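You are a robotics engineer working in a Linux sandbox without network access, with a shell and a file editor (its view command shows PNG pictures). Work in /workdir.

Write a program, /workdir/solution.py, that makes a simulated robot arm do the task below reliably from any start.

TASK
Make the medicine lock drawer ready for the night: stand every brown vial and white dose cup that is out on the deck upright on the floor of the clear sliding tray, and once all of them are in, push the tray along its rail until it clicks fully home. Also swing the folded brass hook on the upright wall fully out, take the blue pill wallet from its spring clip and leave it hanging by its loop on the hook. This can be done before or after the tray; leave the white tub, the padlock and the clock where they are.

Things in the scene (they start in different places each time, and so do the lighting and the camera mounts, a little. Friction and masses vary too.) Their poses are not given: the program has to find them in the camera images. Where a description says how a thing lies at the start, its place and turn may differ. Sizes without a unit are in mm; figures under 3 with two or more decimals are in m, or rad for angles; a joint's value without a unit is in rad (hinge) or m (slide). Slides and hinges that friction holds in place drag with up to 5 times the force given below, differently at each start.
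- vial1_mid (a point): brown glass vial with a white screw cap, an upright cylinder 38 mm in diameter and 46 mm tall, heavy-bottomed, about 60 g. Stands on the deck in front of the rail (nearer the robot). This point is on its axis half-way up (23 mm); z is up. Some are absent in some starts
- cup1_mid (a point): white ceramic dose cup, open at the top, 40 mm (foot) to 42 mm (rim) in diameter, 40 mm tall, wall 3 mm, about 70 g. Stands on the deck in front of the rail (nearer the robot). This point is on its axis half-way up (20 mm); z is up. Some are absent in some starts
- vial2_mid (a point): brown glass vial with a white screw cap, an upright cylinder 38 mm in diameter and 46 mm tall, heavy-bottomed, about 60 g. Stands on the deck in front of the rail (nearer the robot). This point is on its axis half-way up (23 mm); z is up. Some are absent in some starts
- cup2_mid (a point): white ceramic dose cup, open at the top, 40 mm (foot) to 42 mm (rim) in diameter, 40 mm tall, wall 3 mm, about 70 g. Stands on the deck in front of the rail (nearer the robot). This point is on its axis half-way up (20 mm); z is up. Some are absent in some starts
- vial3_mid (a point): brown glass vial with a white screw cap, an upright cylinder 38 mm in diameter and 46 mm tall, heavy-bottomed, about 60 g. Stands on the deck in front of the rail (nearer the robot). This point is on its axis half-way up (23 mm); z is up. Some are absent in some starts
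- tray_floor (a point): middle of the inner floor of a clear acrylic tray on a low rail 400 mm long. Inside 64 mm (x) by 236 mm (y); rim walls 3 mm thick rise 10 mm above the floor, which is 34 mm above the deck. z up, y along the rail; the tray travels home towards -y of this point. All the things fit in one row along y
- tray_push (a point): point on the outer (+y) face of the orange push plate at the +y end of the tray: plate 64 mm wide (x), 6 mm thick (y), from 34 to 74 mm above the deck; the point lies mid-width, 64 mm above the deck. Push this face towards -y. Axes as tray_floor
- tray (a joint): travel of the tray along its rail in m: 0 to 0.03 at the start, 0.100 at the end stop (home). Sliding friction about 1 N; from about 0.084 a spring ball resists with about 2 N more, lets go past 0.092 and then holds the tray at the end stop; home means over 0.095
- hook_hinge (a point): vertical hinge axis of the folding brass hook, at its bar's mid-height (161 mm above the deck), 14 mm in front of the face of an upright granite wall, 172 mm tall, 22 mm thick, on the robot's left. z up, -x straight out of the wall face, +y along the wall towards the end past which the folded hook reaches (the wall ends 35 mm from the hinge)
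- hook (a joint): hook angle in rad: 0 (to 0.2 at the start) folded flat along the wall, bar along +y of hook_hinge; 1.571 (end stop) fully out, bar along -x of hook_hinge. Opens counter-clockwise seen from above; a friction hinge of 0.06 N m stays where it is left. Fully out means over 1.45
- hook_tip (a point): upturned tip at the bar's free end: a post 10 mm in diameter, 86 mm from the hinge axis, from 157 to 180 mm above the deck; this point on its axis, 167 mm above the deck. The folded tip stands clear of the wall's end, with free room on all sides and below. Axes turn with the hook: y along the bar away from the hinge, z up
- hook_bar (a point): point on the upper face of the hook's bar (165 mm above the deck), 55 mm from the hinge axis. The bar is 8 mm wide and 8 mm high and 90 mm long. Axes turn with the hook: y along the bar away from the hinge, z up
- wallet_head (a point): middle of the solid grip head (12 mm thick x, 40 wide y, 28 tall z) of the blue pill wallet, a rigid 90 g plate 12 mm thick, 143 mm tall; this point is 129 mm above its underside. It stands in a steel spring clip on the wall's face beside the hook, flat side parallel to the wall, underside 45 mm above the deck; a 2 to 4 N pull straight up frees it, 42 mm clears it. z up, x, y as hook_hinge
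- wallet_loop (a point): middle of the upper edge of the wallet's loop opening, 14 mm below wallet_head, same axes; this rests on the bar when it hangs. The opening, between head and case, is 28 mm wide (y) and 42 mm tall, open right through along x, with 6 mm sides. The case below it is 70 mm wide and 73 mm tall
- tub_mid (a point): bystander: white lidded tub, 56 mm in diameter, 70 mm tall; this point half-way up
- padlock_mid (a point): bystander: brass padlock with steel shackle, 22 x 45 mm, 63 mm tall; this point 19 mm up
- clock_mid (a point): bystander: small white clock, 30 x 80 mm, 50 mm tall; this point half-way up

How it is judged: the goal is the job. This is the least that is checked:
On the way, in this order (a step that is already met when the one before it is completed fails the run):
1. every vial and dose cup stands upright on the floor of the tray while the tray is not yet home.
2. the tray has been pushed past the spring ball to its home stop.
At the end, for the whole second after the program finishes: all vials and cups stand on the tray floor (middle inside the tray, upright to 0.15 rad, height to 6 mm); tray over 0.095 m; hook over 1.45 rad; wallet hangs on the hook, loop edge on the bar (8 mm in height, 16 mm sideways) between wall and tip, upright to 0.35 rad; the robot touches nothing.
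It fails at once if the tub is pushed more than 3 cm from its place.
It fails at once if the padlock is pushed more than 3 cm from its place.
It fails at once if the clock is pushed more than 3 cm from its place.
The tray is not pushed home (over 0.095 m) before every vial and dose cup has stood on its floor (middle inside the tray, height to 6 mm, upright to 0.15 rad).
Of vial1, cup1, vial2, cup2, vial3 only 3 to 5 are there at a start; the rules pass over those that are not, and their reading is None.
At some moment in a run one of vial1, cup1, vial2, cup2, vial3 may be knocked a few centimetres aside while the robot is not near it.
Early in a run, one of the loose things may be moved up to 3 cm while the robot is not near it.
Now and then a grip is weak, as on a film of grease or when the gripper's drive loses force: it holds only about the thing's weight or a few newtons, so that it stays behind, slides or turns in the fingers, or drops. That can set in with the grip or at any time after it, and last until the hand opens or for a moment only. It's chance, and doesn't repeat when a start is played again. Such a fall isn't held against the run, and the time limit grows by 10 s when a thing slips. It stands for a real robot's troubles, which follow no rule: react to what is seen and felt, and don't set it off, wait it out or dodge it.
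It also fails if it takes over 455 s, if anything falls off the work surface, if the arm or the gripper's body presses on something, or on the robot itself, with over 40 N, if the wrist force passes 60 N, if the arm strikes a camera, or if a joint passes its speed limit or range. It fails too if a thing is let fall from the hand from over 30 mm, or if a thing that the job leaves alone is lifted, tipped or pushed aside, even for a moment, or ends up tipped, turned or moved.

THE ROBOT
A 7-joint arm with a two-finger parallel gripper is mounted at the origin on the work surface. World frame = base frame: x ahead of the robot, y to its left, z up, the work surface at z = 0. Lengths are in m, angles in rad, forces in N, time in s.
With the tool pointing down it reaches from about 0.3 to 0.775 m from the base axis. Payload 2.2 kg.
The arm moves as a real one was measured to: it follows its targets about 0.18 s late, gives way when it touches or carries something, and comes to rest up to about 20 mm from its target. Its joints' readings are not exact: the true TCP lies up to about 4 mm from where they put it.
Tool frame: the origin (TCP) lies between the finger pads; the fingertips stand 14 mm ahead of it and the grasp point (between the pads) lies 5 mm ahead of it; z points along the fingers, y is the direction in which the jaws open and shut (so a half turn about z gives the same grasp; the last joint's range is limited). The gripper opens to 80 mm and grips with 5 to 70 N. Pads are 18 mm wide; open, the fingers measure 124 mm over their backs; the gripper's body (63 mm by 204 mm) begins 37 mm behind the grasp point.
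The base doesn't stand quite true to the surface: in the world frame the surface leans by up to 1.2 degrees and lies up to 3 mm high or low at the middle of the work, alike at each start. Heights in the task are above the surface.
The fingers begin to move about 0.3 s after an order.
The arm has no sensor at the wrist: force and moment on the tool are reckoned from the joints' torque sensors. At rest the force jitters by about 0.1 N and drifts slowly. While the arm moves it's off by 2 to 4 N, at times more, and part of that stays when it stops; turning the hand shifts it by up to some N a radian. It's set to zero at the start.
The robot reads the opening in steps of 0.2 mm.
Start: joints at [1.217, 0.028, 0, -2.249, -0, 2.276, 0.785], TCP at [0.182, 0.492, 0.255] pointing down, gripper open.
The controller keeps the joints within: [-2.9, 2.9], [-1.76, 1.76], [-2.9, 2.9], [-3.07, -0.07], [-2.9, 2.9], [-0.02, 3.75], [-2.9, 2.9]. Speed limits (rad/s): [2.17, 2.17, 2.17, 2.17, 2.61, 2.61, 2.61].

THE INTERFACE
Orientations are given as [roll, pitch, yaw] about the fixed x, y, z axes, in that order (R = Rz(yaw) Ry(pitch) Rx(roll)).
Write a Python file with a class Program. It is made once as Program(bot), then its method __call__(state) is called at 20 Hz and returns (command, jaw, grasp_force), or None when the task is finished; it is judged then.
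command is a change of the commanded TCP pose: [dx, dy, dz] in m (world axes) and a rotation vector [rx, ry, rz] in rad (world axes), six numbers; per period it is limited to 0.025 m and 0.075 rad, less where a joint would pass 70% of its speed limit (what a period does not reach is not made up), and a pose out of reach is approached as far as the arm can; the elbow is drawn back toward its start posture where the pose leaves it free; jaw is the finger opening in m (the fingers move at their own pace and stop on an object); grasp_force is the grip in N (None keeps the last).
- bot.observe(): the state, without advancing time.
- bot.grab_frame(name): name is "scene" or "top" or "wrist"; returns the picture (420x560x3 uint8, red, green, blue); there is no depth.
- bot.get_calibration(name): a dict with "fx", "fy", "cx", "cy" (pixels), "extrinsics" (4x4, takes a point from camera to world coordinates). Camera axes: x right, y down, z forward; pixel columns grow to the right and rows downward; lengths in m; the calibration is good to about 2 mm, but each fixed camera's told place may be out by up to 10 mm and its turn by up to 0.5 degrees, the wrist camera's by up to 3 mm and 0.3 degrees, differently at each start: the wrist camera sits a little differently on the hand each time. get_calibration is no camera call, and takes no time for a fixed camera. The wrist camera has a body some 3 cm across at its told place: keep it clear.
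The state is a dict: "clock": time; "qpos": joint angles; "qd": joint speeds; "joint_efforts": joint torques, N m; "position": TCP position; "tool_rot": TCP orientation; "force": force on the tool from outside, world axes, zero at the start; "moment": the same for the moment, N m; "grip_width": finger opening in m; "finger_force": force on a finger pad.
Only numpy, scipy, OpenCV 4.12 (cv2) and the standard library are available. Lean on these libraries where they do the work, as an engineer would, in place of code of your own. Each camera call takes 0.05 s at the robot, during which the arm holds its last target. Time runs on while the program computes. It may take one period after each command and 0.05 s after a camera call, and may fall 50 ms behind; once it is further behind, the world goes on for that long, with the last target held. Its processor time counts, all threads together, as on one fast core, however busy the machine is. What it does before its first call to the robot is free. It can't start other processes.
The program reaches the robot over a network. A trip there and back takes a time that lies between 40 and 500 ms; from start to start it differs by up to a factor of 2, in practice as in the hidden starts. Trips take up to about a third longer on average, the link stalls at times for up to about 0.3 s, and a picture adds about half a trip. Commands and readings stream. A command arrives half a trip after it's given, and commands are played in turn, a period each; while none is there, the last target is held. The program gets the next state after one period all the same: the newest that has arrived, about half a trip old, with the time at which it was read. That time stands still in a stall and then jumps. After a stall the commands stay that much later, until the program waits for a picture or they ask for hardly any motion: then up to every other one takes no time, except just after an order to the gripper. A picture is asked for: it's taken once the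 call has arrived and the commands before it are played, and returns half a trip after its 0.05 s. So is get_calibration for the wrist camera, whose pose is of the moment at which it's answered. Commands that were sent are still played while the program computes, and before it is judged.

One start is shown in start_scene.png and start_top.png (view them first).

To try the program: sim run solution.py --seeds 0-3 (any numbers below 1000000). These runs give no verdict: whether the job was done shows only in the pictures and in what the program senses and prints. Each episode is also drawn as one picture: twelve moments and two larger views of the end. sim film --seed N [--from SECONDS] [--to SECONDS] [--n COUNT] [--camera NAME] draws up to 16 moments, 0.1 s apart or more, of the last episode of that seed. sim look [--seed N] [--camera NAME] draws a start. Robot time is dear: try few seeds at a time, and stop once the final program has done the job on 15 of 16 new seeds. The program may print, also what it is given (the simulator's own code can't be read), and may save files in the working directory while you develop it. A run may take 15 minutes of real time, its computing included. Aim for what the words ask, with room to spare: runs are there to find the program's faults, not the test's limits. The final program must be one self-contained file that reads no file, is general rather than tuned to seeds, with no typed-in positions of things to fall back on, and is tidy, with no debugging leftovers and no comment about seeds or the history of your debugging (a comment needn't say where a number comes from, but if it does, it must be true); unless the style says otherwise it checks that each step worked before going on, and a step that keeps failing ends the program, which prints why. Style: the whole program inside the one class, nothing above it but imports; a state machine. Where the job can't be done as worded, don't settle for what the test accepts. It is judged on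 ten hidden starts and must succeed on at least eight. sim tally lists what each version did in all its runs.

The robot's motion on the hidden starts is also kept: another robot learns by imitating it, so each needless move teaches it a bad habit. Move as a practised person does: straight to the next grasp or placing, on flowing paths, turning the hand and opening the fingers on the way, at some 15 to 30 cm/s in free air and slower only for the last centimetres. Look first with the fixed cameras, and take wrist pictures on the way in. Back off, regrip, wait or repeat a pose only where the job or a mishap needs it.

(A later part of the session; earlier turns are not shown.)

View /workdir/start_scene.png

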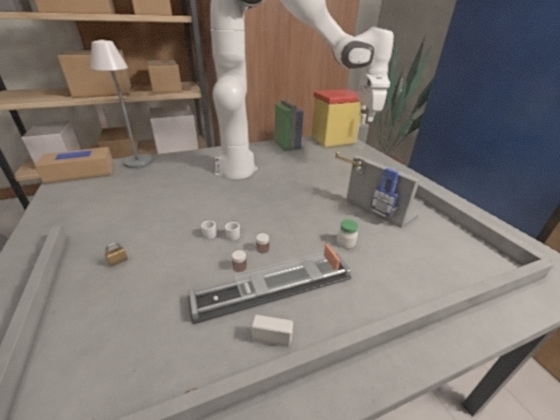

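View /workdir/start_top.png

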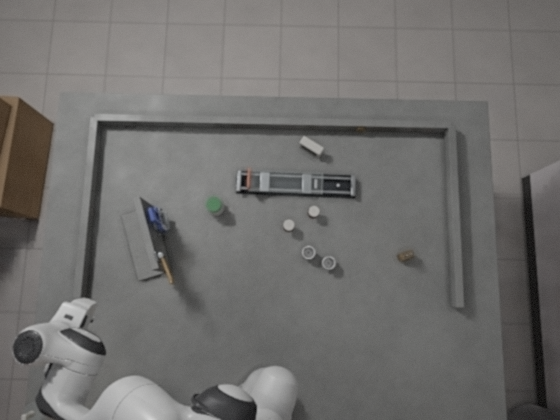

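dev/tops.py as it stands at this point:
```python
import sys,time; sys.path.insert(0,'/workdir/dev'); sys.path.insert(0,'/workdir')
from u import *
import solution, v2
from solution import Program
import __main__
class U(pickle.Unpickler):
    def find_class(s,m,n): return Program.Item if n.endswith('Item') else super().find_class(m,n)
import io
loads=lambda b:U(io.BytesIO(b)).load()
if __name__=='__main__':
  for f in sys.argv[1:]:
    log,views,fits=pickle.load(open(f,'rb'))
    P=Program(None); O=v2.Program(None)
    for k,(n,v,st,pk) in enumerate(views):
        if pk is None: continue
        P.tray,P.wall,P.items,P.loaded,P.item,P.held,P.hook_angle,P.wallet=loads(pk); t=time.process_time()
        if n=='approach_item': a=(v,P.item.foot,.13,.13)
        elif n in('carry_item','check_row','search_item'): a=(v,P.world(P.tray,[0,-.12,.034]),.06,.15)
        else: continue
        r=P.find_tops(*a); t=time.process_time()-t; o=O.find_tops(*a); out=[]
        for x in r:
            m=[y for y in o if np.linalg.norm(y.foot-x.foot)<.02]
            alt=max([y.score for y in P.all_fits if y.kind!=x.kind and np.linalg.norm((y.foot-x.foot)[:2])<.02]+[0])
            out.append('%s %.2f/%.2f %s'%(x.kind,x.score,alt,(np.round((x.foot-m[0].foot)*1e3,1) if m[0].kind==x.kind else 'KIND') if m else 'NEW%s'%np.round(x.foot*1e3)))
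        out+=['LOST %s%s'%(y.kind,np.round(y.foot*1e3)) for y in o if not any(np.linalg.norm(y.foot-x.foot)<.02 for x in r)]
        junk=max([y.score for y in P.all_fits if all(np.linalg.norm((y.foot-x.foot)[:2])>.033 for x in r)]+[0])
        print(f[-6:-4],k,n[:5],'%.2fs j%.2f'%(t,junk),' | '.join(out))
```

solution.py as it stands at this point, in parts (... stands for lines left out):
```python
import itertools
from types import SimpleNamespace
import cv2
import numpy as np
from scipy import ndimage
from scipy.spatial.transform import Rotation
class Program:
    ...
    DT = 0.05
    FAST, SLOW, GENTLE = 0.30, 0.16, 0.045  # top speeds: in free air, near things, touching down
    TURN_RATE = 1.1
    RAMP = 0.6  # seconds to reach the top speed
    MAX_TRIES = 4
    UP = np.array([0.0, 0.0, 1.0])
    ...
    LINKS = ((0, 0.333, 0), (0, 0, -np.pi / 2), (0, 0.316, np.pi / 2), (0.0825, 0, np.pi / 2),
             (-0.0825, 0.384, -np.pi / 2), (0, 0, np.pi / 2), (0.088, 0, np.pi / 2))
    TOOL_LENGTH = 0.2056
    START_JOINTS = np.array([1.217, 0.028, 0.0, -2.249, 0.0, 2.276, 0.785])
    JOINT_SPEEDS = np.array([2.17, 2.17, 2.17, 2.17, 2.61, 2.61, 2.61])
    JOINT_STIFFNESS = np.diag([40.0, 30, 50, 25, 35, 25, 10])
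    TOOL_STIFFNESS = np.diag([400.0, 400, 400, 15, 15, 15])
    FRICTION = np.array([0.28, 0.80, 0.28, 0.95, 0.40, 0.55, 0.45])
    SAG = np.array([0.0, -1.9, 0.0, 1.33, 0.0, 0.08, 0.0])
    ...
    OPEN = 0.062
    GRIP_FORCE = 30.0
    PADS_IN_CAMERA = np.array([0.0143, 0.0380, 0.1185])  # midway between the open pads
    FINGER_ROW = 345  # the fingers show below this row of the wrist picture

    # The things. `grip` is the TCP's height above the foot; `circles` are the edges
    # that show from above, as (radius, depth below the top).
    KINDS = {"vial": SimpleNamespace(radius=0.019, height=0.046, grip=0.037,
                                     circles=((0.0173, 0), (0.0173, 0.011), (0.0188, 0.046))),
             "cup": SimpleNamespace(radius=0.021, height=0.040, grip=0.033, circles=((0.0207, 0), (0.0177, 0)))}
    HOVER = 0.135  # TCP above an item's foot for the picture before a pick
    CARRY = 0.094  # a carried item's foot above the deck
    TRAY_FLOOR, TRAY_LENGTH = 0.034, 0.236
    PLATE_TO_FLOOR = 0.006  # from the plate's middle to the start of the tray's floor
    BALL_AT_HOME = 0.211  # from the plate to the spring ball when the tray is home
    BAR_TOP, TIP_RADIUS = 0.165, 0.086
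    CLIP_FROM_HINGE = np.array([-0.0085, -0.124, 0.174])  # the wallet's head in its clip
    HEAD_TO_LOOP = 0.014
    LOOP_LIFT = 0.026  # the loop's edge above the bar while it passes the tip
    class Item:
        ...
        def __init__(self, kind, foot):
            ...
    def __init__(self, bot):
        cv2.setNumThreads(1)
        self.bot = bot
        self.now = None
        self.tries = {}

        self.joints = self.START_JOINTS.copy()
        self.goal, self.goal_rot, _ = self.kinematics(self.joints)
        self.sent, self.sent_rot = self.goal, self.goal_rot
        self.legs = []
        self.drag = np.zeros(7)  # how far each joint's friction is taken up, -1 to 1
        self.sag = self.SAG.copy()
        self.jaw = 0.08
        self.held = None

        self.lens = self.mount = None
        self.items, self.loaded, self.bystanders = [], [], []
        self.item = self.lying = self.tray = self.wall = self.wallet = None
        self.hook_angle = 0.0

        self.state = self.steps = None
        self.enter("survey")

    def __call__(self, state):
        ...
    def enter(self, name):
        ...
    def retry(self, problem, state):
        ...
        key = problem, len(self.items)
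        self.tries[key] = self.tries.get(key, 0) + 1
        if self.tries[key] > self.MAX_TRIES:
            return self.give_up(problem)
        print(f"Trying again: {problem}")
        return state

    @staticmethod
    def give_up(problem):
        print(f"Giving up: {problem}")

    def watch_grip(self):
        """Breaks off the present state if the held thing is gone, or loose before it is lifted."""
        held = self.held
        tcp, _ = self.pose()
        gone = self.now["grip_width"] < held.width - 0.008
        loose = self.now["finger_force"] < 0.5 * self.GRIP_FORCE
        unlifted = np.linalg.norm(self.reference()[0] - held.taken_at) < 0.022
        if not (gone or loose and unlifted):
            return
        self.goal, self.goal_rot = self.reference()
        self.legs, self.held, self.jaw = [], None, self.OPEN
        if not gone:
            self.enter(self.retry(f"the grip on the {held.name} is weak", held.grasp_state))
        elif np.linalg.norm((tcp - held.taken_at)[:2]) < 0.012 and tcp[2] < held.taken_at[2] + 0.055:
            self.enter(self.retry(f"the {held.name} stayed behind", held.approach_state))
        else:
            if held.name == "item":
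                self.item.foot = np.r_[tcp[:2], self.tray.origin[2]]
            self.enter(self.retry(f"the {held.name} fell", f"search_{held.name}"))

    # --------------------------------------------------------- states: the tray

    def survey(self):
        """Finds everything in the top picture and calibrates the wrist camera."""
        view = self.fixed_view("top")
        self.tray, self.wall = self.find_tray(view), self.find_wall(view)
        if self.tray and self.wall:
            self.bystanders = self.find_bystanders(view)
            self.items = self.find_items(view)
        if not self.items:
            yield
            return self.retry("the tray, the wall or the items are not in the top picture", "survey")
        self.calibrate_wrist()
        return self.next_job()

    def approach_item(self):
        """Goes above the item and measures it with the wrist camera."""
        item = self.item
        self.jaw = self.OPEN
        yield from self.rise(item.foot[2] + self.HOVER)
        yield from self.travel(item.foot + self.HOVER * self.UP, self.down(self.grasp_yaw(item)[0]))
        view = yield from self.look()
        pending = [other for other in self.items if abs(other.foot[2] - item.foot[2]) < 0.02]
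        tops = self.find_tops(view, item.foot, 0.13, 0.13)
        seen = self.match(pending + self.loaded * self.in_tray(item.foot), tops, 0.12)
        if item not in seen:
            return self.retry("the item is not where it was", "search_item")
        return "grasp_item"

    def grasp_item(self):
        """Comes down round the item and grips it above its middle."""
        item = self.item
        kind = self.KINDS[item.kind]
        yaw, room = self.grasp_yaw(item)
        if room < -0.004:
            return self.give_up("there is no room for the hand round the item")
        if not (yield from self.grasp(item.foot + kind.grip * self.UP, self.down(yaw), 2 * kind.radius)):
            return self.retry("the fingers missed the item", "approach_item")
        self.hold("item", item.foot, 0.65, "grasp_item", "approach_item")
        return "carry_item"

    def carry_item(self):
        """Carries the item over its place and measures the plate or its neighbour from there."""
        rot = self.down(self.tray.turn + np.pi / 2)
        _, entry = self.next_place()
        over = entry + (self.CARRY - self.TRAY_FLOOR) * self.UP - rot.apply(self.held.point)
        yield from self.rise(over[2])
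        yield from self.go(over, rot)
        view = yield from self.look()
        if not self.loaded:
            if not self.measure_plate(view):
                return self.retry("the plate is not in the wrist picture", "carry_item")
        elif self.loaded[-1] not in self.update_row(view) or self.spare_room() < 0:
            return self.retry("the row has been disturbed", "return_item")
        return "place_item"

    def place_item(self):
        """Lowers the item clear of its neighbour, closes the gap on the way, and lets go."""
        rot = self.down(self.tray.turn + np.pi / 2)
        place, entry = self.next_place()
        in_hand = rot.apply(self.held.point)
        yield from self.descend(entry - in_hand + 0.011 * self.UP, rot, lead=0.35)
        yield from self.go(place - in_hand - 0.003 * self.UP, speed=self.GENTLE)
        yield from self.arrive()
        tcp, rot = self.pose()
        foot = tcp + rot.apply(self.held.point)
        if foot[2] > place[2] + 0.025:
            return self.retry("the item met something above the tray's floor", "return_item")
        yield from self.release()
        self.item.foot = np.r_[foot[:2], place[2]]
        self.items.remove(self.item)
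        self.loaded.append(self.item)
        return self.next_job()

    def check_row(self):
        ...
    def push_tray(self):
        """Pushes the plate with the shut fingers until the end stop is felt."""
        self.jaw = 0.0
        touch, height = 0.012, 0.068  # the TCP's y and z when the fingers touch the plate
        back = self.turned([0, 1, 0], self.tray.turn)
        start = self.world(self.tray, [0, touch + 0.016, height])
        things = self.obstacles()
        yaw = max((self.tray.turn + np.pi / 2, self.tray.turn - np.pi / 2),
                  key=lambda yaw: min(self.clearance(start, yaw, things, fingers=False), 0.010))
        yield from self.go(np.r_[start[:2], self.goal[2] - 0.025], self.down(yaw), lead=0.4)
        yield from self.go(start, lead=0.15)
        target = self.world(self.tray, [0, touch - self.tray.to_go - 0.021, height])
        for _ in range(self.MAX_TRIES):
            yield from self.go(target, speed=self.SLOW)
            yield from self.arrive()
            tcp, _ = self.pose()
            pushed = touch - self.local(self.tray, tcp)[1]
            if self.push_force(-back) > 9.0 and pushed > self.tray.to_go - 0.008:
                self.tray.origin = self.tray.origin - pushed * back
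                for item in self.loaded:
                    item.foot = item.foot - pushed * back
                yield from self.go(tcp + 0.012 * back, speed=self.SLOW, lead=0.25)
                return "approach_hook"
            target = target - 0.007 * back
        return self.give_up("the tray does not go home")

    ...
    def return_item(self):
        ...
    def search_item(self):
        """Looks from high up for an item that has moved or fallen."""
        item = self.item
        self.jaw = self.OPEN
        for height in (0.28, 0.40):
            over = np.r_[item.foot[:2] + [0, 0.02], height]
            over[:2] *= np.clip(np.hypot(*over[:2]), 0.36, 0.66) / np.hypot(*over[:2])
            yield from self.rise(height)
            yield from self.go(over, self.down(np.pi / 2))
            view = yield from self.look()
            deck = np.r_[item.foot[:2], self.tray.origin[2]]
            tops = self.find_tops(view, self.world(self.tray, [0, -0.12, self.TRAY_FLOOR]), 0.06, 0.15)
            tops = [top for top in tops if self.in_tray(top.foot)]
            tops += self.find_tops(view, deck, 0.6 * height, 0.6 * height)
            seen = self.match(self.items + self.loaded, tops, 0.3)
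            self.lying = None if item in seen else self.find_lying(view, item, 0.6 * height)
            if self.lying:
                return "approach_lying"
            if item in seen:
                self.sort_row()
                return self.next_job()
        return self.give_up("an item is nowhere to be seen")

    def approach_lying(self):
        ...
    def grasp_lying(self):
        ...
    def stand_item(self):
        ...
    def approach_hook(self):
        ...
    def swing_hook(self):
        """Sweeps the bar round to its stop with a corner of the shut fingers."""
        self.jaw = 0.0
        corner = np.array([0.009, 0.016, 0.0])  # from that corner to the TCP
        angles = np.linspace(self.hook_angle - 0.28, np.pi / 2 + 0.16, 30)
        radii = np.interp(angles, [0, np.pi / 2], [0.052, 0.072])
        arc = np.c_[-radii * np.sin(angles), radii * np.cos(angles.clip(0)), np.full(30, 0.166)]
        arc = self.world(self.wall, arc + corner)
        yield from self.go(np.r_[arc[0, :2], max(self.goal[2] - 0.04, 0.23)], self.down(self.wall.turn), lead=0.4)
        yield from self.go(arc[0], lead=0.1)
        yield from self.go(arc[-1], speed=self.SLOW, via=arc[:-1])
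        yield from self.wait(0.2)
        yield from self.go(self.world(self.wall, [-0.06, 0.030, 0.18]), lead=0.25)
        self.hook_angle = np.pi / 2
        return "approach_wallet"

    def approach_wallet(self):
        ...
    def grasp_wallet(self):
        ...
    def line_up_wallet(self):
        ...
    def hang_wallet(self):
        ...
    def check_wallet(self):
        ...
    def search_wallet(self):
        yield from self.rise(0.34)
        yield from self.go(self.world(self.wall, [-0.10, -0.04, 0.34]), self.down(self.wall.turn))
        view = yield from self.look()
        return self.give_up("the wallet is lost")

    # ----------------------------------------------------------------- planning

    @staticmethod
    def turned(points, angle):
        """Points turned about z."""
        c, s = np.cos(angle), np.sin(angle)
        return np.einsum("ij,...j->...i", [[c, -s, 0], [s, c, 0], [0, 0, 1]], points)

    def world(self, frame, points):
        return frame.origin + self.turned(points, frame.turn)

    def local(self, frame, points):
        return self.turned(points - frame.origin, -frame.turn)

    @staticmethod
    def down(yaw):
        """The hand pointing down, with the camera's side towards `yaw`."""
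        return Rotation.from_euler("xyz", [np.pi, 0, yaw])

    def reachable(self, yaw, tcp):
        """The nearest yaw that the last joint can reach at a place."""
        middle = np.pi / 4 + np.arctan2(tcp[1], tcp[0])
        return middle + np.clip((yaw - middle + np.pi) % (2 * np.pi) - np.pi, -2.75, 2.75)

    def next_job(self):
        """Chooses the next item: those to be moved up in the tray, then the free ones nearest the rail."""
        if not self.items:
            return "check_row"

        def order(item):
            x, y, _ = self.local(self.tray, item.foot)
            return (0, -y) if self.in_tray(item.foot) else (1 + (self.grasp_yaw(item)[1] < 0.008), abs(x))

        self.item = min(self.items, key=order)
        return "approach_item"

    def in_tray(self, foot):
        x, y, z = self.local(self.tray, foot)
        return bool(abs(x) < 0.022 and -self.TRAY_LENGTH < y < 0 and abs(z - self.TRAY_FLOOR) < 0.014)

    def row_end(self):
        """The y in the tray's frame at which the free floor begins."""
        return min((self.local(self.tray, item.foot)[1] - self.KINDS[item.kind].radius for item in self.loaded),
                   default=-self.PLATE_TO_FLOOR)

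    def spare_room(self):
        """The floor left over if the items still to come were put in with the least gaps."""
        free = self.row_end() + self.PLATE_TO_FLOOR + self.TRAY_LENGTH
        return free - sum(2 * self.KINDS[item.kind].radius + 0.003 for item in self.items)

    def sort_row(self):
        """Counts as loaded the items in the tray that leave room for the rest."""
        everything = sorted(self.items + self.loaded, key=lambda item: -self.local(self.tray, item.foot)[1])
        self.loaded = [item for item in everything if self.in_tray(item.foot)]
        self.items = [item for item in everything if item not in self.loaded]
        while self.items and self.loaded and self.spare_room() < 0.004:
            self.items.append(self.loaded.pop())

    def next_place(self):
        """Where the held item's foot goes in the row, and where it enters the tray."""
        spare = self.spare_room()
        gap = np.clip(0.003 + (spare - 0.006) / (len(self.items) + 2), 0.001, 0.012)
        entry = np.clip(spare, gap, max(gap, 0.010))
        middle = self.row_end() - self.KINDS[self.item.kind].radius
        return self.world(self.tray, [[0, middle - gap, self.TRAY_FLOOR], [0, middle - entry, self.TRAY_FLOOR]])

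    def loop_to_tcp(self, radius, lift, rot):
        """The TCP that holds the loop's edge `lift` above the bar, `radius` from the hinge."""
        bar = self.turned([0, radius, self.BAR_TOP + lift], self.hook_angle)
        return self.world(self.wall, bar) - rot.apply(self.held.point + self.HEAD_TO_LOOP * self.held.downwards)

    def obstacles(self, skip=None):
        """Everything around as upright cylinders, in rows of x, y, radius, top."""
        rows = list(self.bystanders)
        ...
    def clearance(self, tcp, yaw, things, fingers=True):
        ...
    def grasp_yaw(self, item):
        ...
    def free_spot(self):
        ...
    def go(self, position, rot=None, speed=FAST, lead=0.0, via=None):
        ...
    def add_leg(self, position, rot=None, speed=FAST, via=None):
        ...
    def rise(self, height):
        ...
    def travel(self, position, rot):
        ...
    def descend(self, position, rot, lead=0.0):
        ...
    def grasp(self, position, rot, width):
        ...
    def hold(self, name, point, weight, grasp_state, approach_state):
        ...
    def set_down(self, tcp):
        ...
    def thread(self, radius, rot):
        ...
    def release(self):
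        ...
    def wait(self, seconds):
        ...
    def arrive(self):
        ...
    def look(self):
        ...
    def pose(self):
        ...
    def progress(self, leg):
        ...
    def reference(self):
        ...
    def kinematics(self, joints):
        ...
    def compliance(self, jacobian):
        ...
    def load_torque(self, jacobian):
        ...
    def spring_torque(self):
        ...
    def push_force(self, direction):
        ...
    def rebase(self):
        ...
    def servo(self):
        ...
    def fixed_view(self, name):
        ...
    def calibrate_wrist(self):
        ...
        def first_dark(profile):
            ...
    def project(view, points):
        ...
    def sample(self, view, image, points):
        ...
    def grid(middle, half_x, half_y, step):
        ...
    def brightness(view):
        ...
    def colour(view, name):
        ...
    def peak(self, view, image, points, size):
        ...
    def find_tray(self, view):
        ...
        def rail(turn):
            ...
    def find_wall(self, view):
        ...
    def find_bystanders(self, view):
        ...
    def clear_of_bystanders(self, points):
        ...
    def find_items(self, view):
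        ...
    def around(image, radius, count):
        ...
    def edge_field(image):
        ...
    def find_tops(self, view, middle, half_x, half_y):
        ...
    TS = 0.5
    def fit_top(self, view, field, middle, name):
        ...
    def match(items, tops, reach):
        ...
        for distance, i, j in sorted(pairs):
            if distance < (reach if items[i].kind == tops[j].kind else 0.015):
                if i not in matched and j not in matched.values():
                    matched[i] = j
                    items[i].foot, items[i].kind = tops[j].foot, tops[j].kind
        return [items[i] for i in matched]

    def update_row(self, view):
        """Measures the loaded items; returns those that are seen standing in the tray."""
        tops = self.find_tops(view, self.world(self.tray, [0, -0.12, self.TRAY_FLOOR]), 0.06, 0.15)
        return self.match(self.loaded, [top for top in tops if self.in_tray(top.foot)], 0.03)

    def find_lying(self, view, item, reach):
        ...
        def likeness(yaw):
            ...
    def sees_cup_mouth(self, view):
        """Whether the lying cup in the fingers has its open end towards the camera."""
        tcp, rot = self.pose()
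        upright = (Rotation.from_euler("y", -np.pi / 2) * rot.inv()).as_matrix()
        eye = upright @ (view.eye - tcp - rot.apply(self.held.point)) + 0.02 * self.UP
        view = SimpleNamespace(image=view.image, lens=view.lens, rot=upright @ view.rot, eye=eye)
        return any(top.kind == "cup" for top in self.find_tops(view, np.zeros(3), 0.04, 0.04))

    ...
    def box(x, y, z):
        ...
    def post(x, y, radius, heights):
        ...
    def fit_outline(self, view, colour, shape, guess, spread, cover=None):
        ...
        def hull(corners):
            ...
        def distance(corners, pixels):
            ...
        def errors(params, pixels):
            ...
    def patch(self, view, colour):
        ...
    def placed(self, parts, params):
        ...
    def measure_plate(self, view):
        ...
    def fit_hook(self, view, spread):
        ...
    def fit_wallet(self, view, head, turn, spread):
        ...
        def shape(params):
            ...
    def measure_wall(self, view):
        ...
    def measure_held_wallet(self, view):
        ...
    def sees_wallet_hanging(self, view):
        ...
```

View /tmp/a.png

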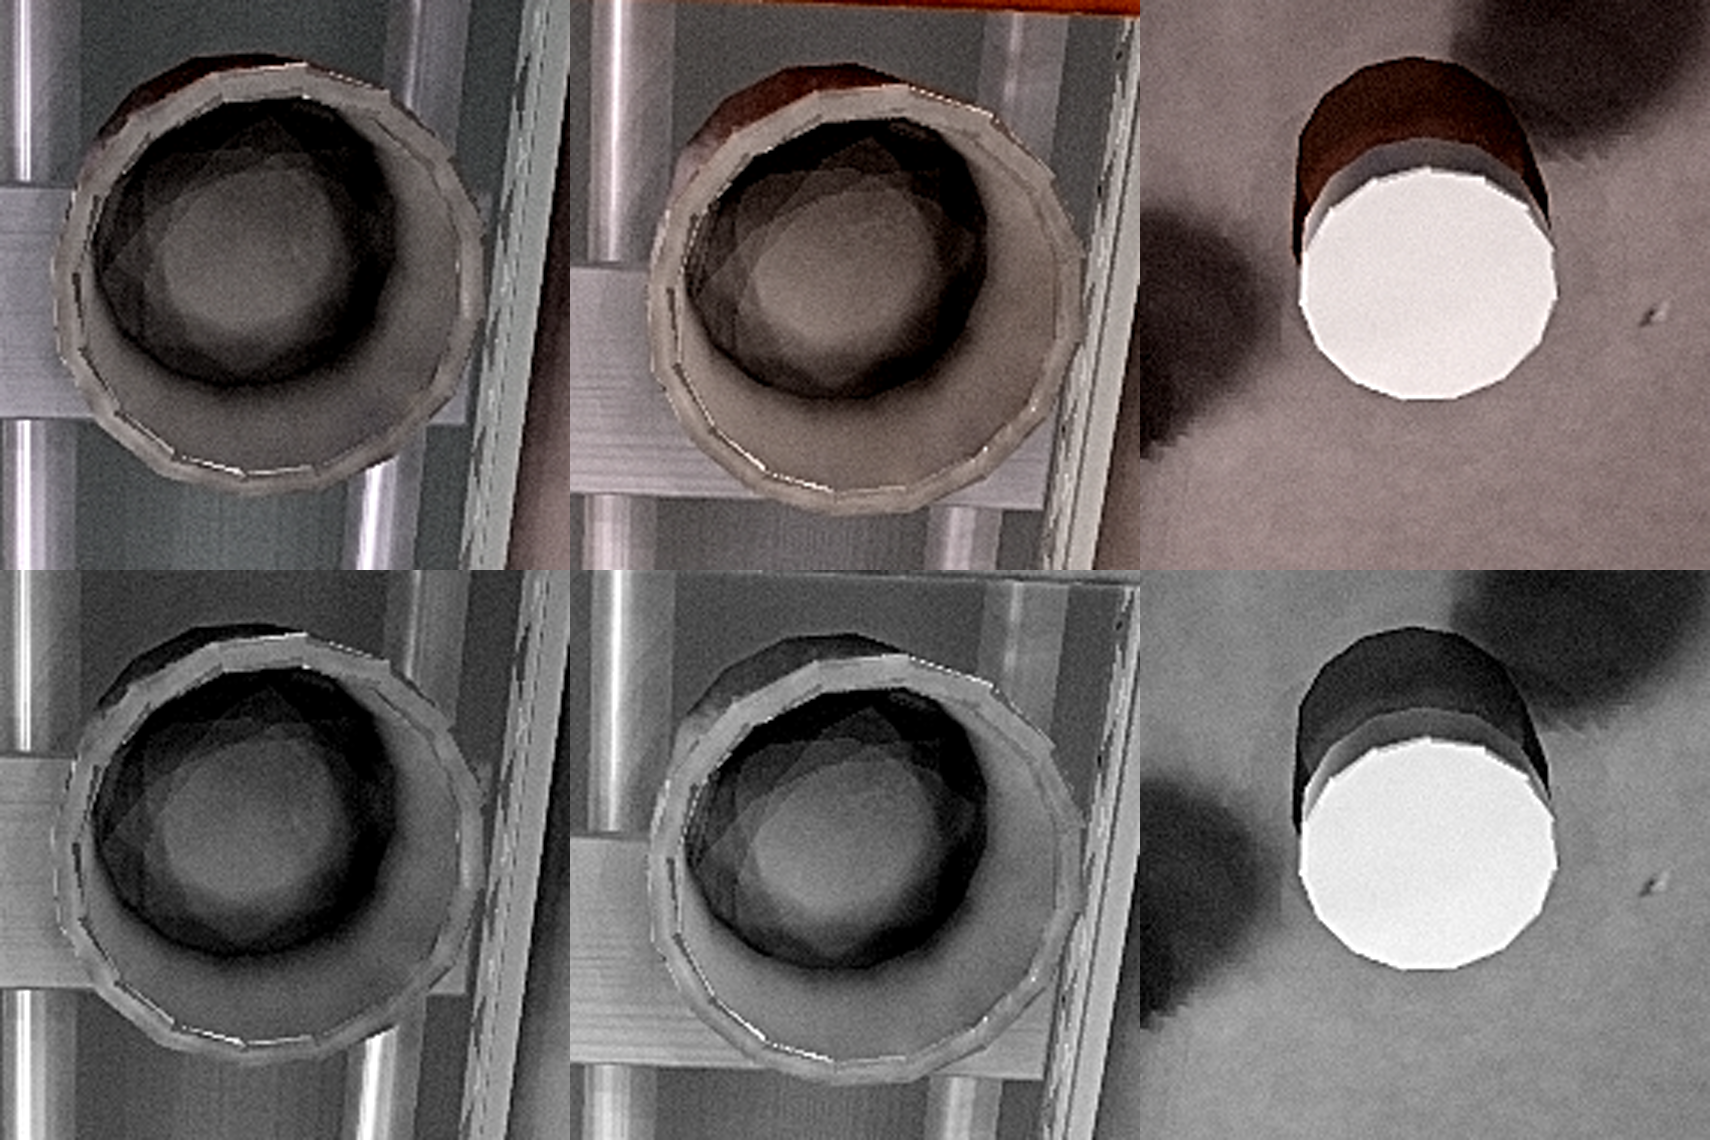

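```bash
cd /workdir; python3 - <<'E'
s=open('solution.py').read()
a=s.index("    @staticmethod\n    def edge_field("); b=s.index("    @staticmethod\n    def match")
s=s[:a]+'''    @staticmethod
    def edge_field(image):
        """Each pixel's edge over all colours, as a vector at twice the angle of its normal.

        Its length grows only slowly with contrast, so that a white rim in shadow still counts.
        """
        smooth = cv2.GaussianBlur(image.astype(np.float32), (0, 0), 1.0)
        dx, dy = (cv2.Sobel(smooth, -1, *order, scale=0.125) for order in ((1, 0), (0, 1)))
        total = np.ones((1, 3), np.float32)
        cos, sin = cv2.transform(dx * dx - dy * dy, total), cv2.transform(2 * dx * dy, total)
        energy = cv2.magnitude(cos, sin) + 1e-3
        scale = np.sqrt(np.log1p(energy / 6)) / energy
        return cv2.merge([cos * scale, sin * scale])

    def find_tops(self, view, middle, half_x, half_y):
        """The upright vials and cups that stand round a point, at about its height."""
        step = 0.001
        points = self.grid(middle + 0.043 * self.UP, half_x, half_y, step)
        field = np.nan_to_num(self.edge_field(self.sample(view, view.image.astype(np.float32), points)))
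        offset = np.add(*np.meshgrid(np.arange(-24, 25), 1j * np.arange(-24, 25))) + 1e-6
        ring = (abs(abs(offset) * step - 0.0185) < 0.003) * (offset / abs(offset)) ** 2
        votes = cv2.filter2D(field[..., 0], -1, ring.real) + cv2.filter2D(field[..., 1], -1, ring.imag)
        peaks = np.argwhere((votes == ndimage.maximum_filter(votes, 9)) & (votes > 0.3 * abs(ring).sum()))
        peaks = sorted(map(tuple, peaks), key=lambda index: -votes[index])[:10]

        field, grey = self.edge_field(view.image), self.brightness(view)
        fits = []
        for index in peaks:
            # A vial's cap is evenly lit; inside a cup the light varies.
            inside = self.sample(view, grey, self.grid(points[index], 0.010, 0.010, 0.001))
            uneven = np.nanmean(abs(cv2.GaussianBlur(inside, (0, 0), 1) - cv2.GaussianBlur(inside, (0, 0), 4)))
            fits.append(self.fit_top(view, field, points[index], "cup" if uneven > self.UN else "vial"))
            fits[-1].un = uneven
        self.all_fits = fits
        tops = []
        for top in sorted(fits, key=lambda top: -top.score):
            if top.score > self.TS and all(np.linalg.norm((top.foot - other.foot)[:2]) > 0.033 for other in tops):
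                tops.append(top)
        return tops
    TS, UN = 0.45, 0.006

    def fit_top(self, view, field, middle, name):
        """Fits the circles of an item's top to the edges; their apparent size gives the height."""
        kind = self.KINDS[name]
        sight = (middle - view.eye) / (middle - view.eye)[2]
        top = middle + sight * (kind.height - 0.043)
        angles = np.arange(48) * 2 * np.pi / 48
        rays = np.c_[np.cos(angles), np.sin(angles), 0 * angles]
        outline, normals = [], []
        for radius, drop in kind.circles:
            shown = rays[(rays @ (view.eye - top) > radius) | (drop == 0)]  # lower ones show only their near side
            outline.append(radius * shown - drop * self.UP)
            normals.append(shown)
        outline, normals = np.vstack(outline), np.vstack(normals)
        along = self.project(view, top + outline + 1e-4 * np.cross(self.UP, normals)) - self.project(view, top + outline)
        expected = np.exp(-2j * np.arctan2(along[:, 0], -along[:, 1]))
        x, y, z = np.mgrid[-2:3, -2:3, -2:3].reshape(3, -1, 1)
        for step, rise in ((0.001, 0.003), (0.0005, 0.0015), (0.0002, 0.0007)):
            trials = top + step * (x * [1, 0, 0] + y * [0, 1, 0]) + rise * z * sight
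            edges = np.nan_to_num(self.sample(view, field, trials[:, None] + outline)) @ [1, 1j] * expected
            fit = np.maximum(3 * edges.real - 2 * abs(edges), 0)
            best = fit.mean(1).argmax()
            top = trials[best]
        score = np.mean(fit[best, outline[:, 2] == 0] > 0.3)
        return SimpleNamespace(kind=name, foot=top - kind.height * self.UP, score=score)

'''+s[b:]
s=s.replace("(0.0207, 0), (0.0177, 0)","(0.0207, 0), (0.0179, 0)").replace("((0.0173, 0), (0.0173, 0.011), (0.0188, 0.046))","((0.0173, 0), (0.0173, 0.011), (0.0187, 0.046))")
open('solution.py','w').write(s)
s=open('dev/tops.py').read()
s=s.replace("alt=max(","alt=x.un*10 or max(")
open('dev/tops.py','w').write(s)
E
python3 dev/tops.py data/a0.pkl data/b[4567].pkl 2>&1
```

```text
/workdir/solution.py:945: RuntimeWarning: Mean of empty slice
  uneven = np.nanmean(abs(cv2.GaussianBlur(inside, (0, 0), 1) - cv2.GaussianBlur(inside, (0, 0), 4)))
a0 1 appro 0.18s j0.35 vial 1.00/0.02 [-0.3 -1.6 -1.9] | cup 0.99/0.40 [-0.3  0.4  0.9]
a0 2 carry 0.12s j0.40 LOST vial[679.  94.  48.]
a0 3 appro 0.17s j0.31 vial 1.00/0.03 [-0.3 -0.2 -0.8] | cup 0.99/0.59 [-0.2  0.6  0.7] | vial 0.79/0.02 [-1.8 -3.7 -4.2] | cup 0.50/0.19 NEW[ 500. -195.   -8.]
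a0 4 carry 0.12s j0.44 cup 0.99/0.76 [-0.   0.2  0.6]
a0 5 appro 0.14s j0.32 vial 0.98/0.02 [ 0.1 -0.7 -1.2] | vial 0.46/nan NEW[ 454. -278.  -13.]
a0 6 carry 0.13s j0.38 cup 0.86/0.72 [-0.1  0.2  0.1] | cup 0.46/0.10 NEW[690. -65.  27.]
a0 7 appro 0.13s j0.29 vial 1.00/0.01 [ 0.1 -0.4 -0.7]
a0 8 carry 0.12s j0.44 vial 0.98/0.03 [ 0.  -0.  -0.4] | cup 0.49/0.89 NEW[ 696. -103.   41.]
a0 9 appro 0.17s j0.41 vial 0.98/0.02 [-0.  -0.7 -1.4]
a0 10 appro 0.14s j0.35 vial 0.96/0.03 [ 0.  -0.3 -0.9]
a0 11 carry 0.12s j0.35 vial 0.94/0.02 [ 0.1 -0.2 -0.4] | vial 0.54/nan [-0.3  0.2  0.9] | cup 0.48/0.91 NEW[ 694. -136.   29.]
a0 12 check 0.11s j0.42 cup 1.00/0.61 [0.  0.1 1.4] | vial 1.00/0.02 [ 0.1 -0.2 -0.6] | vial 1.00/0.02 [ 0.1 -0.2 -0.8] | cup 0.99/0.66 [-0.   0.2  0.3] | vial 0.67/0.05 [ 0.5 -4.4 -5.3]
b4 1 appro 0.16s j0.36 vial 1.00/0.02 [-0.1  0.1  0.2] | cup 0.99/0.96 [0.5 0.4 1.6] | cup 0.98/0.90 [-0.2  0.4  0.7] | cup 0.60/0.54 NEW[485. -54.  -5.]
b4 2 carry 0.13s j0.44 cup 0.46/0.75 NEW[702.  65.  30.]
b4 3 appro 0.18s j0.40 vial 1.00/0.02 [-0.1 -1.1 -1.8] | cup 0.99/0.46 [0.8 1.1 1.6] | cup 0.58/0.13 NEW[557. -22. -14.] | cup 0.53/0.23 NEW[480. -30. -14.]
b4 4 carry 0.12s j0.40 cup 0.62/0.72 NEW[707.  -8.  23.]
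b4 5 searc 0.12s j0.38 cup 0.99/0.64 [ 0.1 -0.2 -0.6] | cup 0.56/0.69 NEW[ 694. -168.   33.] | cup 0.51/0.67 NEW[695.  48.  37.] | cup 0.46/0.11 NEW[694. -97.  38.]
b4 6 appro 0.17s j0.33 vial 1.00/0.03 [-0.2 -0.6 -1.1] | cup 0.75/0.43 [0.2 0.6 0.3] | cup 0.58/0.21 NEW[483. -31. -12.] | cup 0.55/0.13 NEW[560. -24.  -7.]
b4 7 carry 0.13s j0.42 cup 0.70/0.69 NEW[705.  -8.  31.]
b4 8 searc 0.13s j0.42 cup 0.99/0.57 [-0.   0.3  0.4] | cup 0.60/0.69 NEW[ 694. -169.   32.] | cup 0.53/0.71 NEW[698.  47.  31.]
b4 9 appro 0.17s j0.38 vial 1.00/0.03 NEW[525. -40.  -3.] | cup 0.78/0.44 [0.4 0.7 0.4] | cup 0.57/0.23 NEW[483. -29.  -9.] | cup 0.51/0.14 NEW[559. -22.   3.]
b4 10 searc 0.15s j0.43 
b4 11 appro 0.16s j0.35 vial 1.00/0.02 [-0.2 -0.6 -1.2] | cup 0.80/0.45 [0.3 0.7 0.6] | cup 0.52/0.26 NEW[483. -32. -12.] | cup 0.50/0.20 NEW[558. -27.  -8.]
b4 12 carry 0.12s j0.34 cup 0.65/0.75 NEW[705.  -8.  31.] | cup 0.46/0.09 NEW[703. -76.  22.]
b4 13 searc 0.11s j0.43 cup 0.98/0.60 [-0.2  0.3  0.7] | cup 0.55/0.71 NEW[695.  47.  35.] | cup 0.54/0.68 NEW[ 695. -173.   27.] | cup 0.46/0.10 NEW[755. -23.  28.]
b4 14 appro 0.16s j0.38 vial 1.00/0.02 [-0.2 -0.7 -1. ] | cup 0.75/0.43 [0.5 0.7 0.7] | cup 0.62/0.12 NEW[561. -23.  -5.] | cup 0.56/0.25 NEW[484. -30. -11.]
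b4 15 carry 0.11s j0.42 cup 0.61/0.70 NEW[706.  -8.  34.]
b4 16 searc 0.10s j0.41 cup 0.98/0.60 [-0.1  0.3  0.4] | cup 0.54/0.69 NEW[ 697. -176.   25.] | cup 0.50/0.67 NEW[695.  58.  35.]
b4 17 appro 0.14s j0.33 vial 1.00/0.02 [-0.3 -0.9 -1.6] | cup 0.81/0.39 [0.3 0.8 0.5] | cup 0.61/0.29 NEW[484. -32.  -9.] | cup 0.54/0.14 NEW[560. -27.  -9.]
b4 18 carry 0.12s j0.44 cup 0.60/0.71 NEW[706.  -8.  31.]
b5 1 appro 0.13s j0.32 cup 0.94/0.52 [-0.2  0.3  0.5]
b5 2 carry 0.11s j0.44 vial 0.52/0.06 NEW[688. -65.  42.]
b5 3 appro 0.12s j0.35 cup 1.00/0.47 [-0.1  0.4  0.8]
b5 4 carry 0.10s j0.38 cup 1.00/0.69 [ 0.1 -0.1  0.2]
b5 5 appro 0.12s j0.36 vial 1.00/0.02 [ 0.3 -0.8 -1.7]
b5 6 carry 0.10s j0.42 cup 0.95/0.67 [-0.1  0.1  0.3]
b5 7 check 0.10s j0.36 cup 1.00/0.65 [ 0.1 -0.3  0. ] | cup 0.99/0.55 [-0.1  0.2  0.3] | cup 0.64/0.07 KIND
b6 1 appro 0.17s j0.38 cup 0.98/0.60 [-0.3  0.1  0.5] | vial 0.52/0.05 NEW[ 651. -198.   -4.]
b6 2 carry 0.14s j0.39 cup 0.46/0.72 NEW[681. -77.  33.]
b6 3 appro 0.16s j0.40 vial 0.98/0.03 [ 0.2 -1.1 -2.1] | vial 0.98/0.02 [-0.1 -0.1 -0.1] | cup 0.57/0.16 NEW[519.  87. -10.]
b6 4 carry 0.12s j0.39 cup 0.83/0.92 NEW[ 678. -139.   31.]
b6 5 searc 0.15s j0.38 cup 0.99/0.71 [-0.1  0.3  0.6] | cup 0.55/0.67 NEW[ 656. -316.   20.] | cup 0.51/0.56 NEW[673. -83.  34.]
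b6 6 appro 0.14s j0.36 vial 0.98/0.03 [ 0.2 -0.5 -0.7]
b6 7 carry 0.13s j0.40 cup 0.76/0.86 NEW[ 678. -139.   31.]
b6 8 searc 0.11s j0.42 cup 1.00/0.68 [ 0.2 -0.2 -0.5] | cup 0.61/0.70 NEW[ 652. -297.   41.] | cup 0.50/0.83 NEW[671. -92.  37.]
b6 9 appro 0.14s j0.35 vial 0.98/0.03 [ 0.1 -0.6 -0.9]
b6 10 carry 0.12s j0.44 cup 0.73/0.87 NEW[ 678. -139.   32.]
b6 11 searc 0.12s j0.38 cup 1.00/0.67 [0.1 0.  0.3] | cup 0.57/0.69 NEW[ 652. -300.   39.] | cup 0.47/0.84 NEW[671. -93.  35.]
b6 12 appro 0.19s j0.35 vial 0.98/0.03 [ 0.3 -0.6 -1.5]
b6 13 carry 0.15s j0.44 cup 0.73/0.89 NEW[ 678. -139.   32.]
b6 14 searc 0.12s j0.43 cup 1.00/0.70 [ 0.1 -0.1 -0.3] | cup 0.57/0.70 NEW[ 655. -308.   32.]
b6 15 appro 0.12s j0.36 vial 0.98/0.02 [ 0.3 -0.7 -1.4]
b6 16 carry 0.13s j0.44 cup 0.75/0.86 NEW[ 678. -139.   32.]
b7 1 appro 0.15s j0.41 cup 0.99/0.95 [-0.   0.2  0.4]
b7 2 carry 0.11s j0.38 cup 0.51/1.38 NEW[622. -26.  30.]
b7 3 appro 0.14s j0.45 vial 0.98/0.02 [-0.3 -0.6 -1.6] | cup 0.50/0.11 KIND
b7 4 carry 0.11s j0.40 cup 0.96/0.84 [-0.  -0.1 -0.4]
b7 5 appro 0.14s j0.42 cup 0.99/0.91 [-0.   0.2  0.3]
b7 6 carry 0.11s j0.38 vial 1.00/0.02 [-0.1 -0.2 -0.1]
b7 7 appro 0.13s j0.42 cup 0.56/0.16 KIND
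b7 8 carry 0.11s j0.33 cup 0.95/0.96 [ 0.  -0.1  0.1] | cup 0.48/0.58 NEW[ 612. -250.   24.]
b7 9 check 0.11s j0.38 vial 1.00/0.01 [ 0.2 -0.4 -0.6] | cup 0.99/0.65 [0.  0.1 0.4] | cup 0.98/0.83 [-0.1 -0.1 -0.6] | vial 0.98/0.02 [ 0.1 -1.1 -2.7]
```

```bash
cd /workdir; python3 - <<'E'
s=open('solution.py').read()
a=s.index("        field, grey = self.edge_field(view.image), self"); b=s.index("    def fit_top(")
s=s[:a]+'''        field, tops = self.edge_field(view.image), []
        for index in peaks:
            if not any(top.clear and np.linalg.norm((top.foot - points[index])[:2]) < 0.030 for top in tops):
                # A vial's cap also fits the inside of a cup's rim, so the cup goes first.
                for name in ("cup", "vial"):
                    top = self.fit_top(view, field, points[index], name)
                    tops += [top] if top else []
                    if top and top.clear:
                        break
        return tops

'''+s[b:]
s=s.replace('''        """The upright vials and cups that stand round a point, at about its height."""''','''        """What looks like upright vials and cups standing round a point, at about its height."""''')
s=s.replace('''        """Fits the circles of an item's top to the edges; their apparent size gives the height."""''','''        """Fits the circles of an item's top to the edges, or returns None.

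        Their apparent size gives the height, unless they show only faintly.
        """''')
s=s.replace('''        top = middle + sight * (kind.height - 0.043)
        angles = np.arange(48)''','''        top = start = middle + sight * (kind.height - 0.043)
        angles = np.arange(48)''')
s=s.replace('''        score = np.mean(fit[best, outline[:, 2] == 0] > 0.3)
        return SimpleNamespace(kind=name, foot=top - kind.height * self.UP, score=score)
''','''        shown = np.mean(fit[best, outline[:, 2] == 0] > 0.3)
        if shown < 0.54:
            return None
        if shown < 0.85:
            top = top + sight * (start - top)[2]
        return SimpleNamespace(kind=name, foot=top - kind.height * self.UP, clear=shown >= 0.85, score=shown)
''')
a=s.index("    @staticmethod\n    def match"); b=s.index("    def update_row")
s=s[:a]+'''    @staticmethod
    def match(items, tops, reach, faint_reach=0.015):
        """Gives each item the nearest top of its kind; returns the items that got one.

        A faint top is believed only close to where the item is expected.
        """
        pairs = [(not top.clear, np.linalg.norm((item.foot - top.foot)[:2]), item, top)
                 for item in items for top in tops if item.kind == top.kind]
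        seen = []
        for faint, distance, item, top in sorted(pairs, key=lambda pair: pair[1] + 0.03 * pair[0]):
            taken = any(np.linalg.norm((other.foot - top.foot)[:2]) < 0.030 for other in seen)
            if distance < (faint_reach if faint else reach) and item not in seen and not taken:
                item.foot = top.foot
                seen.append(item)
        return seen

'''+s[b:]
s=s.replace("self.loaded * self.in_tray(item.foot), tops, 0.12)","self.loaded * self.in_tray(item.foot), tops, 0.12, 0.028)")
s=s.replace('''return any(top.kind == "cup" for top in''','''return any(top.kind == "cup" and top.clear for top in''')
s=s.replace("yield from self.go(arc[-1], speed=self.SLOW, via=arc[:-1])","yield from self.go(arc[-1], speed=0.75 * self.SLOW, via=arc[:-1])")
s=s.replace('''        elif self.loaded[-1] not in self.update_row(view) or self.spare_room() < 0:
            return self.retry("the row has been disturbed", "return_item")
''','''        elif not (self.loaded[-1] in self.update_row(view) or self.row_searched) or self.spare_room() < 0:
            return self.retry("the row has been disturbed", "return_item")
''').replace('''        self.loaded.append(self.item)
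''','''        self.loaded.append(self.item)
        self.row_searched = False
''').replace('''            if item in seen:
                self.sort_row()
''','''            if item in seen:
                self.sort_row()
                self.row_searched = all(other in seen for other in self.loaded)
''').replace('''        self.hook_angle = 0.0

''','''        self.row_searched = False  # the row has been seen from high up since the last item went in
        self.hook_angle = 0.0

''',1).replace('''            return "check_row"

''','''            return "push_tray" if self.row_searched else "check_row"

''')
s=s.replace('''        yield from self.go(np.r_[start[:2], self.goal[2] - 0.025], self.down(yaw), lead=0.4)''','''        yield from self.go(np.r_[start[:2], max(self.goal[2] - 0.06, 0.125)], self.down(yaw), lead=0.4)''')
open('solution.py','w').write(s)
s=open('dev/tops.py').read()
a=s.index("        r=P.find_tops(*a)")
s=s[:a]+'''        r=P.find_tops(*a); t=time.process_time()-t
        its=P.items if n=='approach_item' else P.loaded; old=[i.foot.copy() for i in its]
        seen=P.match(its,r,.12,.028) if n=='approach_item' else P.match(its,[x for x in r if P.in_tray(x.foot)],.03)
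        tgt=(P.item if n=='approach_item' else P.loaded[-1] if P.loaded else None)
        ok=tgt is None or any(np.allclose(o,tgt.foot) or i is tgt for i,o in zip(its,old) if i in seen)
        print(f[-6:-4],k,n[:5],'%.2fs'%t,'ok' if ok else 'MISS',[(i.kind,np.round((i.foot-o)*1e3).astype(int).tolist(),[round(float(x.score),2) for x in r if x.foot is i.foot][0]) for i,o in zip(its,old) if i in seen],'other',[(x.kind,round(float(x.score),2)) for x in r if not any(x.foot is i.foot for i in its)])
'''
open('dev/tops.py','w').write(s)
E
python3 dev/tops.py data/a[01].pkl data/b[4567].pkl 2>&1 | cut -c1-200
```

```text
a0 1 appro 0.20s ok [('cup', [-5, -5, -1], 0.99), ('vial', [-8, -4, -3], 1.0)] other [('cup', 0.55)]
a0 2 carry 0.21s ok [] other []
a0 3 appro 0.22s ok [('cup', [-6, -4, -1], 0.99), ('vial', [-6, 0, 0], 0.79), ('vial', [-6, -1, -4], 1.0)] other [('cup', 0.74), ('vial', 0.54)]
a0 4 carry 0.21s ok [('cup', [1, 2, 1], 0.99)] other []
a0 5 appro 0.19s ok [('vial', [-1, -3, -1], 0.98)] other [('cup', 0.73), ('vial', 0.54)]
a0 6 carry 0.20s ok [('cup', [1, 0, 2], 0.86)] other []
a0 7 appro 0.17s ok [('vial', [3, -2, -2], 1.0)] other [('cup', 0.76)]
a0 8 carry 0.18s ok [('vial', [1, 1, -1], 0.98)] other [('cup', 0.68), ('vial', 0.58)]
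a0 9 appro 0.19s ok [('vial', [2, -4, -5], 0.98)] other [('cup', 0.74)]
a0 10 appro 0.15s ok [('vial', [-3, 2, -2], 0.96)] other [('cup', 0.71)]
a0 11 carry 0.17s ok [('vial', [1, 0, 0], 0.54), ('vial', [1, 2, -2], 0.94)] other [('cup', 0.65), ('vial', 0.62)]
a0 12 check 0.15s ok [('cup', [-12, -1, -1], 1.0), ('cup', [-2, -4, 1], 0.99), ('vial', [-4, -4, 2], 1.0), ('vial', [-4, -5, 2], 1.0), ('vial', [-5, -6, 0], 0.67)] other [('cup', 0.79), ('cup', 0.66)]
a1 1 appro 0.15s ok [('vial', [8, -21, -5], 0.98), ('cup', [9, -24, -3], 1.0)] other [('cup', 0.66)]
a1 2 carry 0.15s ok [] other []
a1 3 appro 0.14s ok [('cup', [10, -19, -2], 1.0)] other []
a1 4 carry 0.14s ok [('cup', [3, 2, 3], 0.99)] other []
a1 5 appro 0.16s ok [('vial', [0, 0, 0], 0.96)] other [('cup', 0.68), ('cup', 0.61), ('vial', 0.79)]
a1 6 carry 0.15s ok [('cup', [2, 2, 1], 0.97)] other [('vial', 0.54)]
a1 7 appro 0.12s ok [('vial', [-27, 42, -2], 1.0)] other [('cup', 0.68)]
a1 8 carry 0.16s ok [('vial', [2, 3, 0], 0.94)] other [('cup', 0.65), ('vial', 0.54)]
a1 9 appro 0.19s ok [('vial', [6, -20, -4], 1.0)] other [('cup', 0.6)]
a1 10 carry 0.11s ok [('vial', [2, 1, -1], 0.92)] other [('cup', 0.62)]
a1 11 check 0.12s ok [('cup', [-2, -5, -2], 1.0), ('cup', [-2, -4, 1], 1.0), ('vial', [-4, -5, 2], 1.0), ('vial', [-5, -5, 3], 1.0), ('vial', [-5, -7, 0], 0.65)] other [('cup', 0.76), ('cup', 0.78)]
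b4 1 appro 0.13s ok [('vial', [11, -4, -3], 1.0), ('cup', [11, -3, -3], 0.98), ('cup', [11, -1, -2], 0.99)] other [('cup', 0.61), ('cup', 0.6), ('vial', 0.67)]
b4 2 carry 0.11s ok [] other [('vial', 0.56)]
b4 3 appro 0.12s ok [('vial', [-2, -1, 0], 1.0), ('cup', [-10, 15, 3], 0.99)] other [('cup', 0.64), ('cup', 0.58), ('vial', 0.69), ('vial', 0.56), ('vial', 0.56)]
b4 4 carry 0.15s ok [('cup', [1, 2, 0], 0.62)] other [('vial', 0.71)]
b4 5 searc 0.15s ok [('cup', [1, -5, 4], 0.99)] other [('cup', 0.56), ('vial', 0.6)]
b4 6 appro 0.20s ok [('vial', [0, -1, 0], 1.0), ('cup', [1, 1, 1], 0.75)] other [('cup', 0.64), ('vial', 0.75), ('cup', 0.55), ('vial', 0.71), ('cup', 0.58), ('vial', 0.58), ('cup', 0.55)]
b4 7 carry 0.14s ok [('cup', [-1, 5, -4], 0.7)] other [('vial', 0.67)]
b4 8 searc 0.13s ok [('cup', [0, 0, 0], 0.99)] other [('cup', 0.6), ('vial', 0.65)]
b4 9 appro 0.18s ok [('vial', [0, -2, -2], 1.0), ('cup', [1, 2, 2], 0.78)] other [('cup', 0.65), ('vial', 0.75), ('vial', 0.56), ('cup', 0.57), ('vial', 0.56), ('cup', 0.57), ('vial', 0.67)]
b4 10 searc 0.15s MISS [] other []
b4 11 appro 0.18s ok [('vial', [0, 6, -1], 1.0), ('cup', [0, 6, 0], 0.8)] other [('cup', 0.7), ('vial', 0.81), ('vial', 0.6), ('cup', 0.54)]
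b4 12 carry 0.15s ok [('cup', [-1, 5, -4], 0.65)] other [('vial', 0.73), ('vial', 0.54)]
b4 13 searc 0.15s ok [('cup', [0, 0, 0], 0.98)] other [('cup', 0.54), ('vial', 0.56), ('vial', 0.58), ('cup', 0.55), ('vial', 0.58)]
b4 14 appro 0.16s ok [('vial', [1, -2, 0], 1.0), ('cup', [1, 1, 2], 0.75)] other [('cup', 0.68), ('vial', 0.79), ('cup', 0.62), ('vial', 0.69), ('cup', 0.56), ('vial', 0.54), ('vial', 0.6)]
b4 15 carry 0.14s ok [('cup', [0, 5, -4], 0.61)] other [('vial', 0.67), ('cup', 0.56), ('vial', 0.77), ('vial', 0.56)]
b4 16 searc 0.14s ok [('cup', [0, 0, 1], 0.98)] other [('cup', 0.54), ('vial', 0.58), ('vial', 0.54)]
b4 17 appro 0.17s ok [('vial', [-1, -2, -1], 1.0), ('cup', [2, 2, 2], 0.81)] other [('cup', 0.68), ('vial', 0.81), ('cup', 0.54), ('vial', 0.67), ('cup', 0.61), ('vial', 0.6)]
b4 18 carry 0.14s ok [('cup', [-1, 5, -4], 0.6)] other []
b5 1 appro 0.18s ok [('cup', [5, -4, -2], 0.94)] other []
b5 2 carry 0.18s ok [] other []
b5 3 appro 0.19s ok [('cup', [2, -3, -2], 1.0)] other []
b5 4 carry 0.17s ok [('cup', [1, 0, 1], 1.0)] other []
b5 5 appro 0.17s ok [('vial', [1, -2, -3], 1.0)] other [('cup', 0.81)]
b5 6 carry 0.16s ok [('cup', [0, 3, -1], 0.95)] other []
b5 7 check 0.17s ok [('cup', [-1, -4, -1], 1.0), ('cup', [-2, -5, 0], 0.99), ('vial', [-2, -2, -1], 1.0)] other [('cup', 0.64)]
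b6 1 appro 0.18s ok [('cup', [3, -2, -5], 0.98)] other []
b6 2 carry 0.16s ok [] other []
b6 3 appro 0.17s ok [('vial', [4, 0, -4], 0.98), ('vial', [3, 1, -2], 0.98)] other [('cup', 0.67), ('cup', 0.64), ('cup', 0.57), ('vial', 0.56)]
b6 4 carry 0.14s ok [('cup', [0, 0, 0], 0.83)] other [('vial', 0.9), ('vial', 0.56)]
b6 5 searc 0.15s ok [('cup', [1, -7, 1], 0.99)] other [('cup', 0.55), ('vial', 0.62)]
b6 6 appro 0.18s ok [('vial', [-1, 2, -1], 0.98)] other [('cup', 0.68), ('vial', 0.54)]
b6 7 carry 0.16s ok [('cup', [-1, 7, 0], 0.76)] other [('vial', 0.9)]
b6 8 searc 0.15s ok [('cup', [0, 0, -2], 1.0)] other [('cup', 0.61), ('vial', 0.67)]
b6 9 appro 0.17s ok [('vial', [0, 2, -1], 0.98)] other [('cup', 0.65), ('vial', 0.56)]
b6 10 carry 0.16s ok [('cup', [-1, 7, 1], 0.73)] other [('vial', 0.88)]
b6 11 searc 0.15s ok [('cup', [0, 0, 0], 1.0)] other [('cup', 0.57), ('vial', 0.62)]
b6 12 appro 0.14s ok [('vial', [0, 1, -2], 0.98)] other [('cup', 0.68)]
b6 13 carry 0.14s ok [('cup', [-1, 7, 1], 0.73)] other [('vial', 0.71)]
b6 14 searc 0.11s ok [('cup', [0, 0, 0], 1.0)] other [('cup', 0.57), ('vial', 0.69)]
b6 15 appro 0.11s ok [('vial', [0, 1, -2], 0.98)] other [('cup', 0.62)]
b6 16 carry 0.12s ok [('cup', [-1, 7, 0], 0.75)] other [('vial', 0.79)]
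b7 1 appro 0.15s ok [('cup', [0, -1, -4], 0.99)] other []
b7 2 carry 0.13s ok [] other [('vial', 0.54)]
b7 3 appro 0.16s ok [('vial', [6, 7, 0], 0.58), ('vial', [0, 0, -3], 0.98)] other [('cup', 0.72)]
b7 4 carry 0.13s ok [('cup', [0, 0, 0], 0.96)] other [('vial', 0.54)]
b7 5 appro 0.17s ok [('cup', [-4, -2, -4], 0.99)] other []
b7 6 carry 0.17s ok [('vial', [-1, 0, 0], 1.0)] other [('cup', 0.69)]
b7 7 appro 0.18s ok [('vial', [-49, -25, -2], 0.96)] other [('cup', 0.56)]
b7 8 carry 0.15s ok [('cup', [0, 0, 0], 0.95)] other [('vial', 0.65)]
b7 9 check 0.10s ok [('cup', [0, -5, 0], 0.99), ('vial', [0, -5, -2], 0.98), ('cup', [0, -4, 2], 0.98), ('vial', [0, -3, 0], 1.0)] other [('cup', 0.78), ('cup', 0.74)]
```

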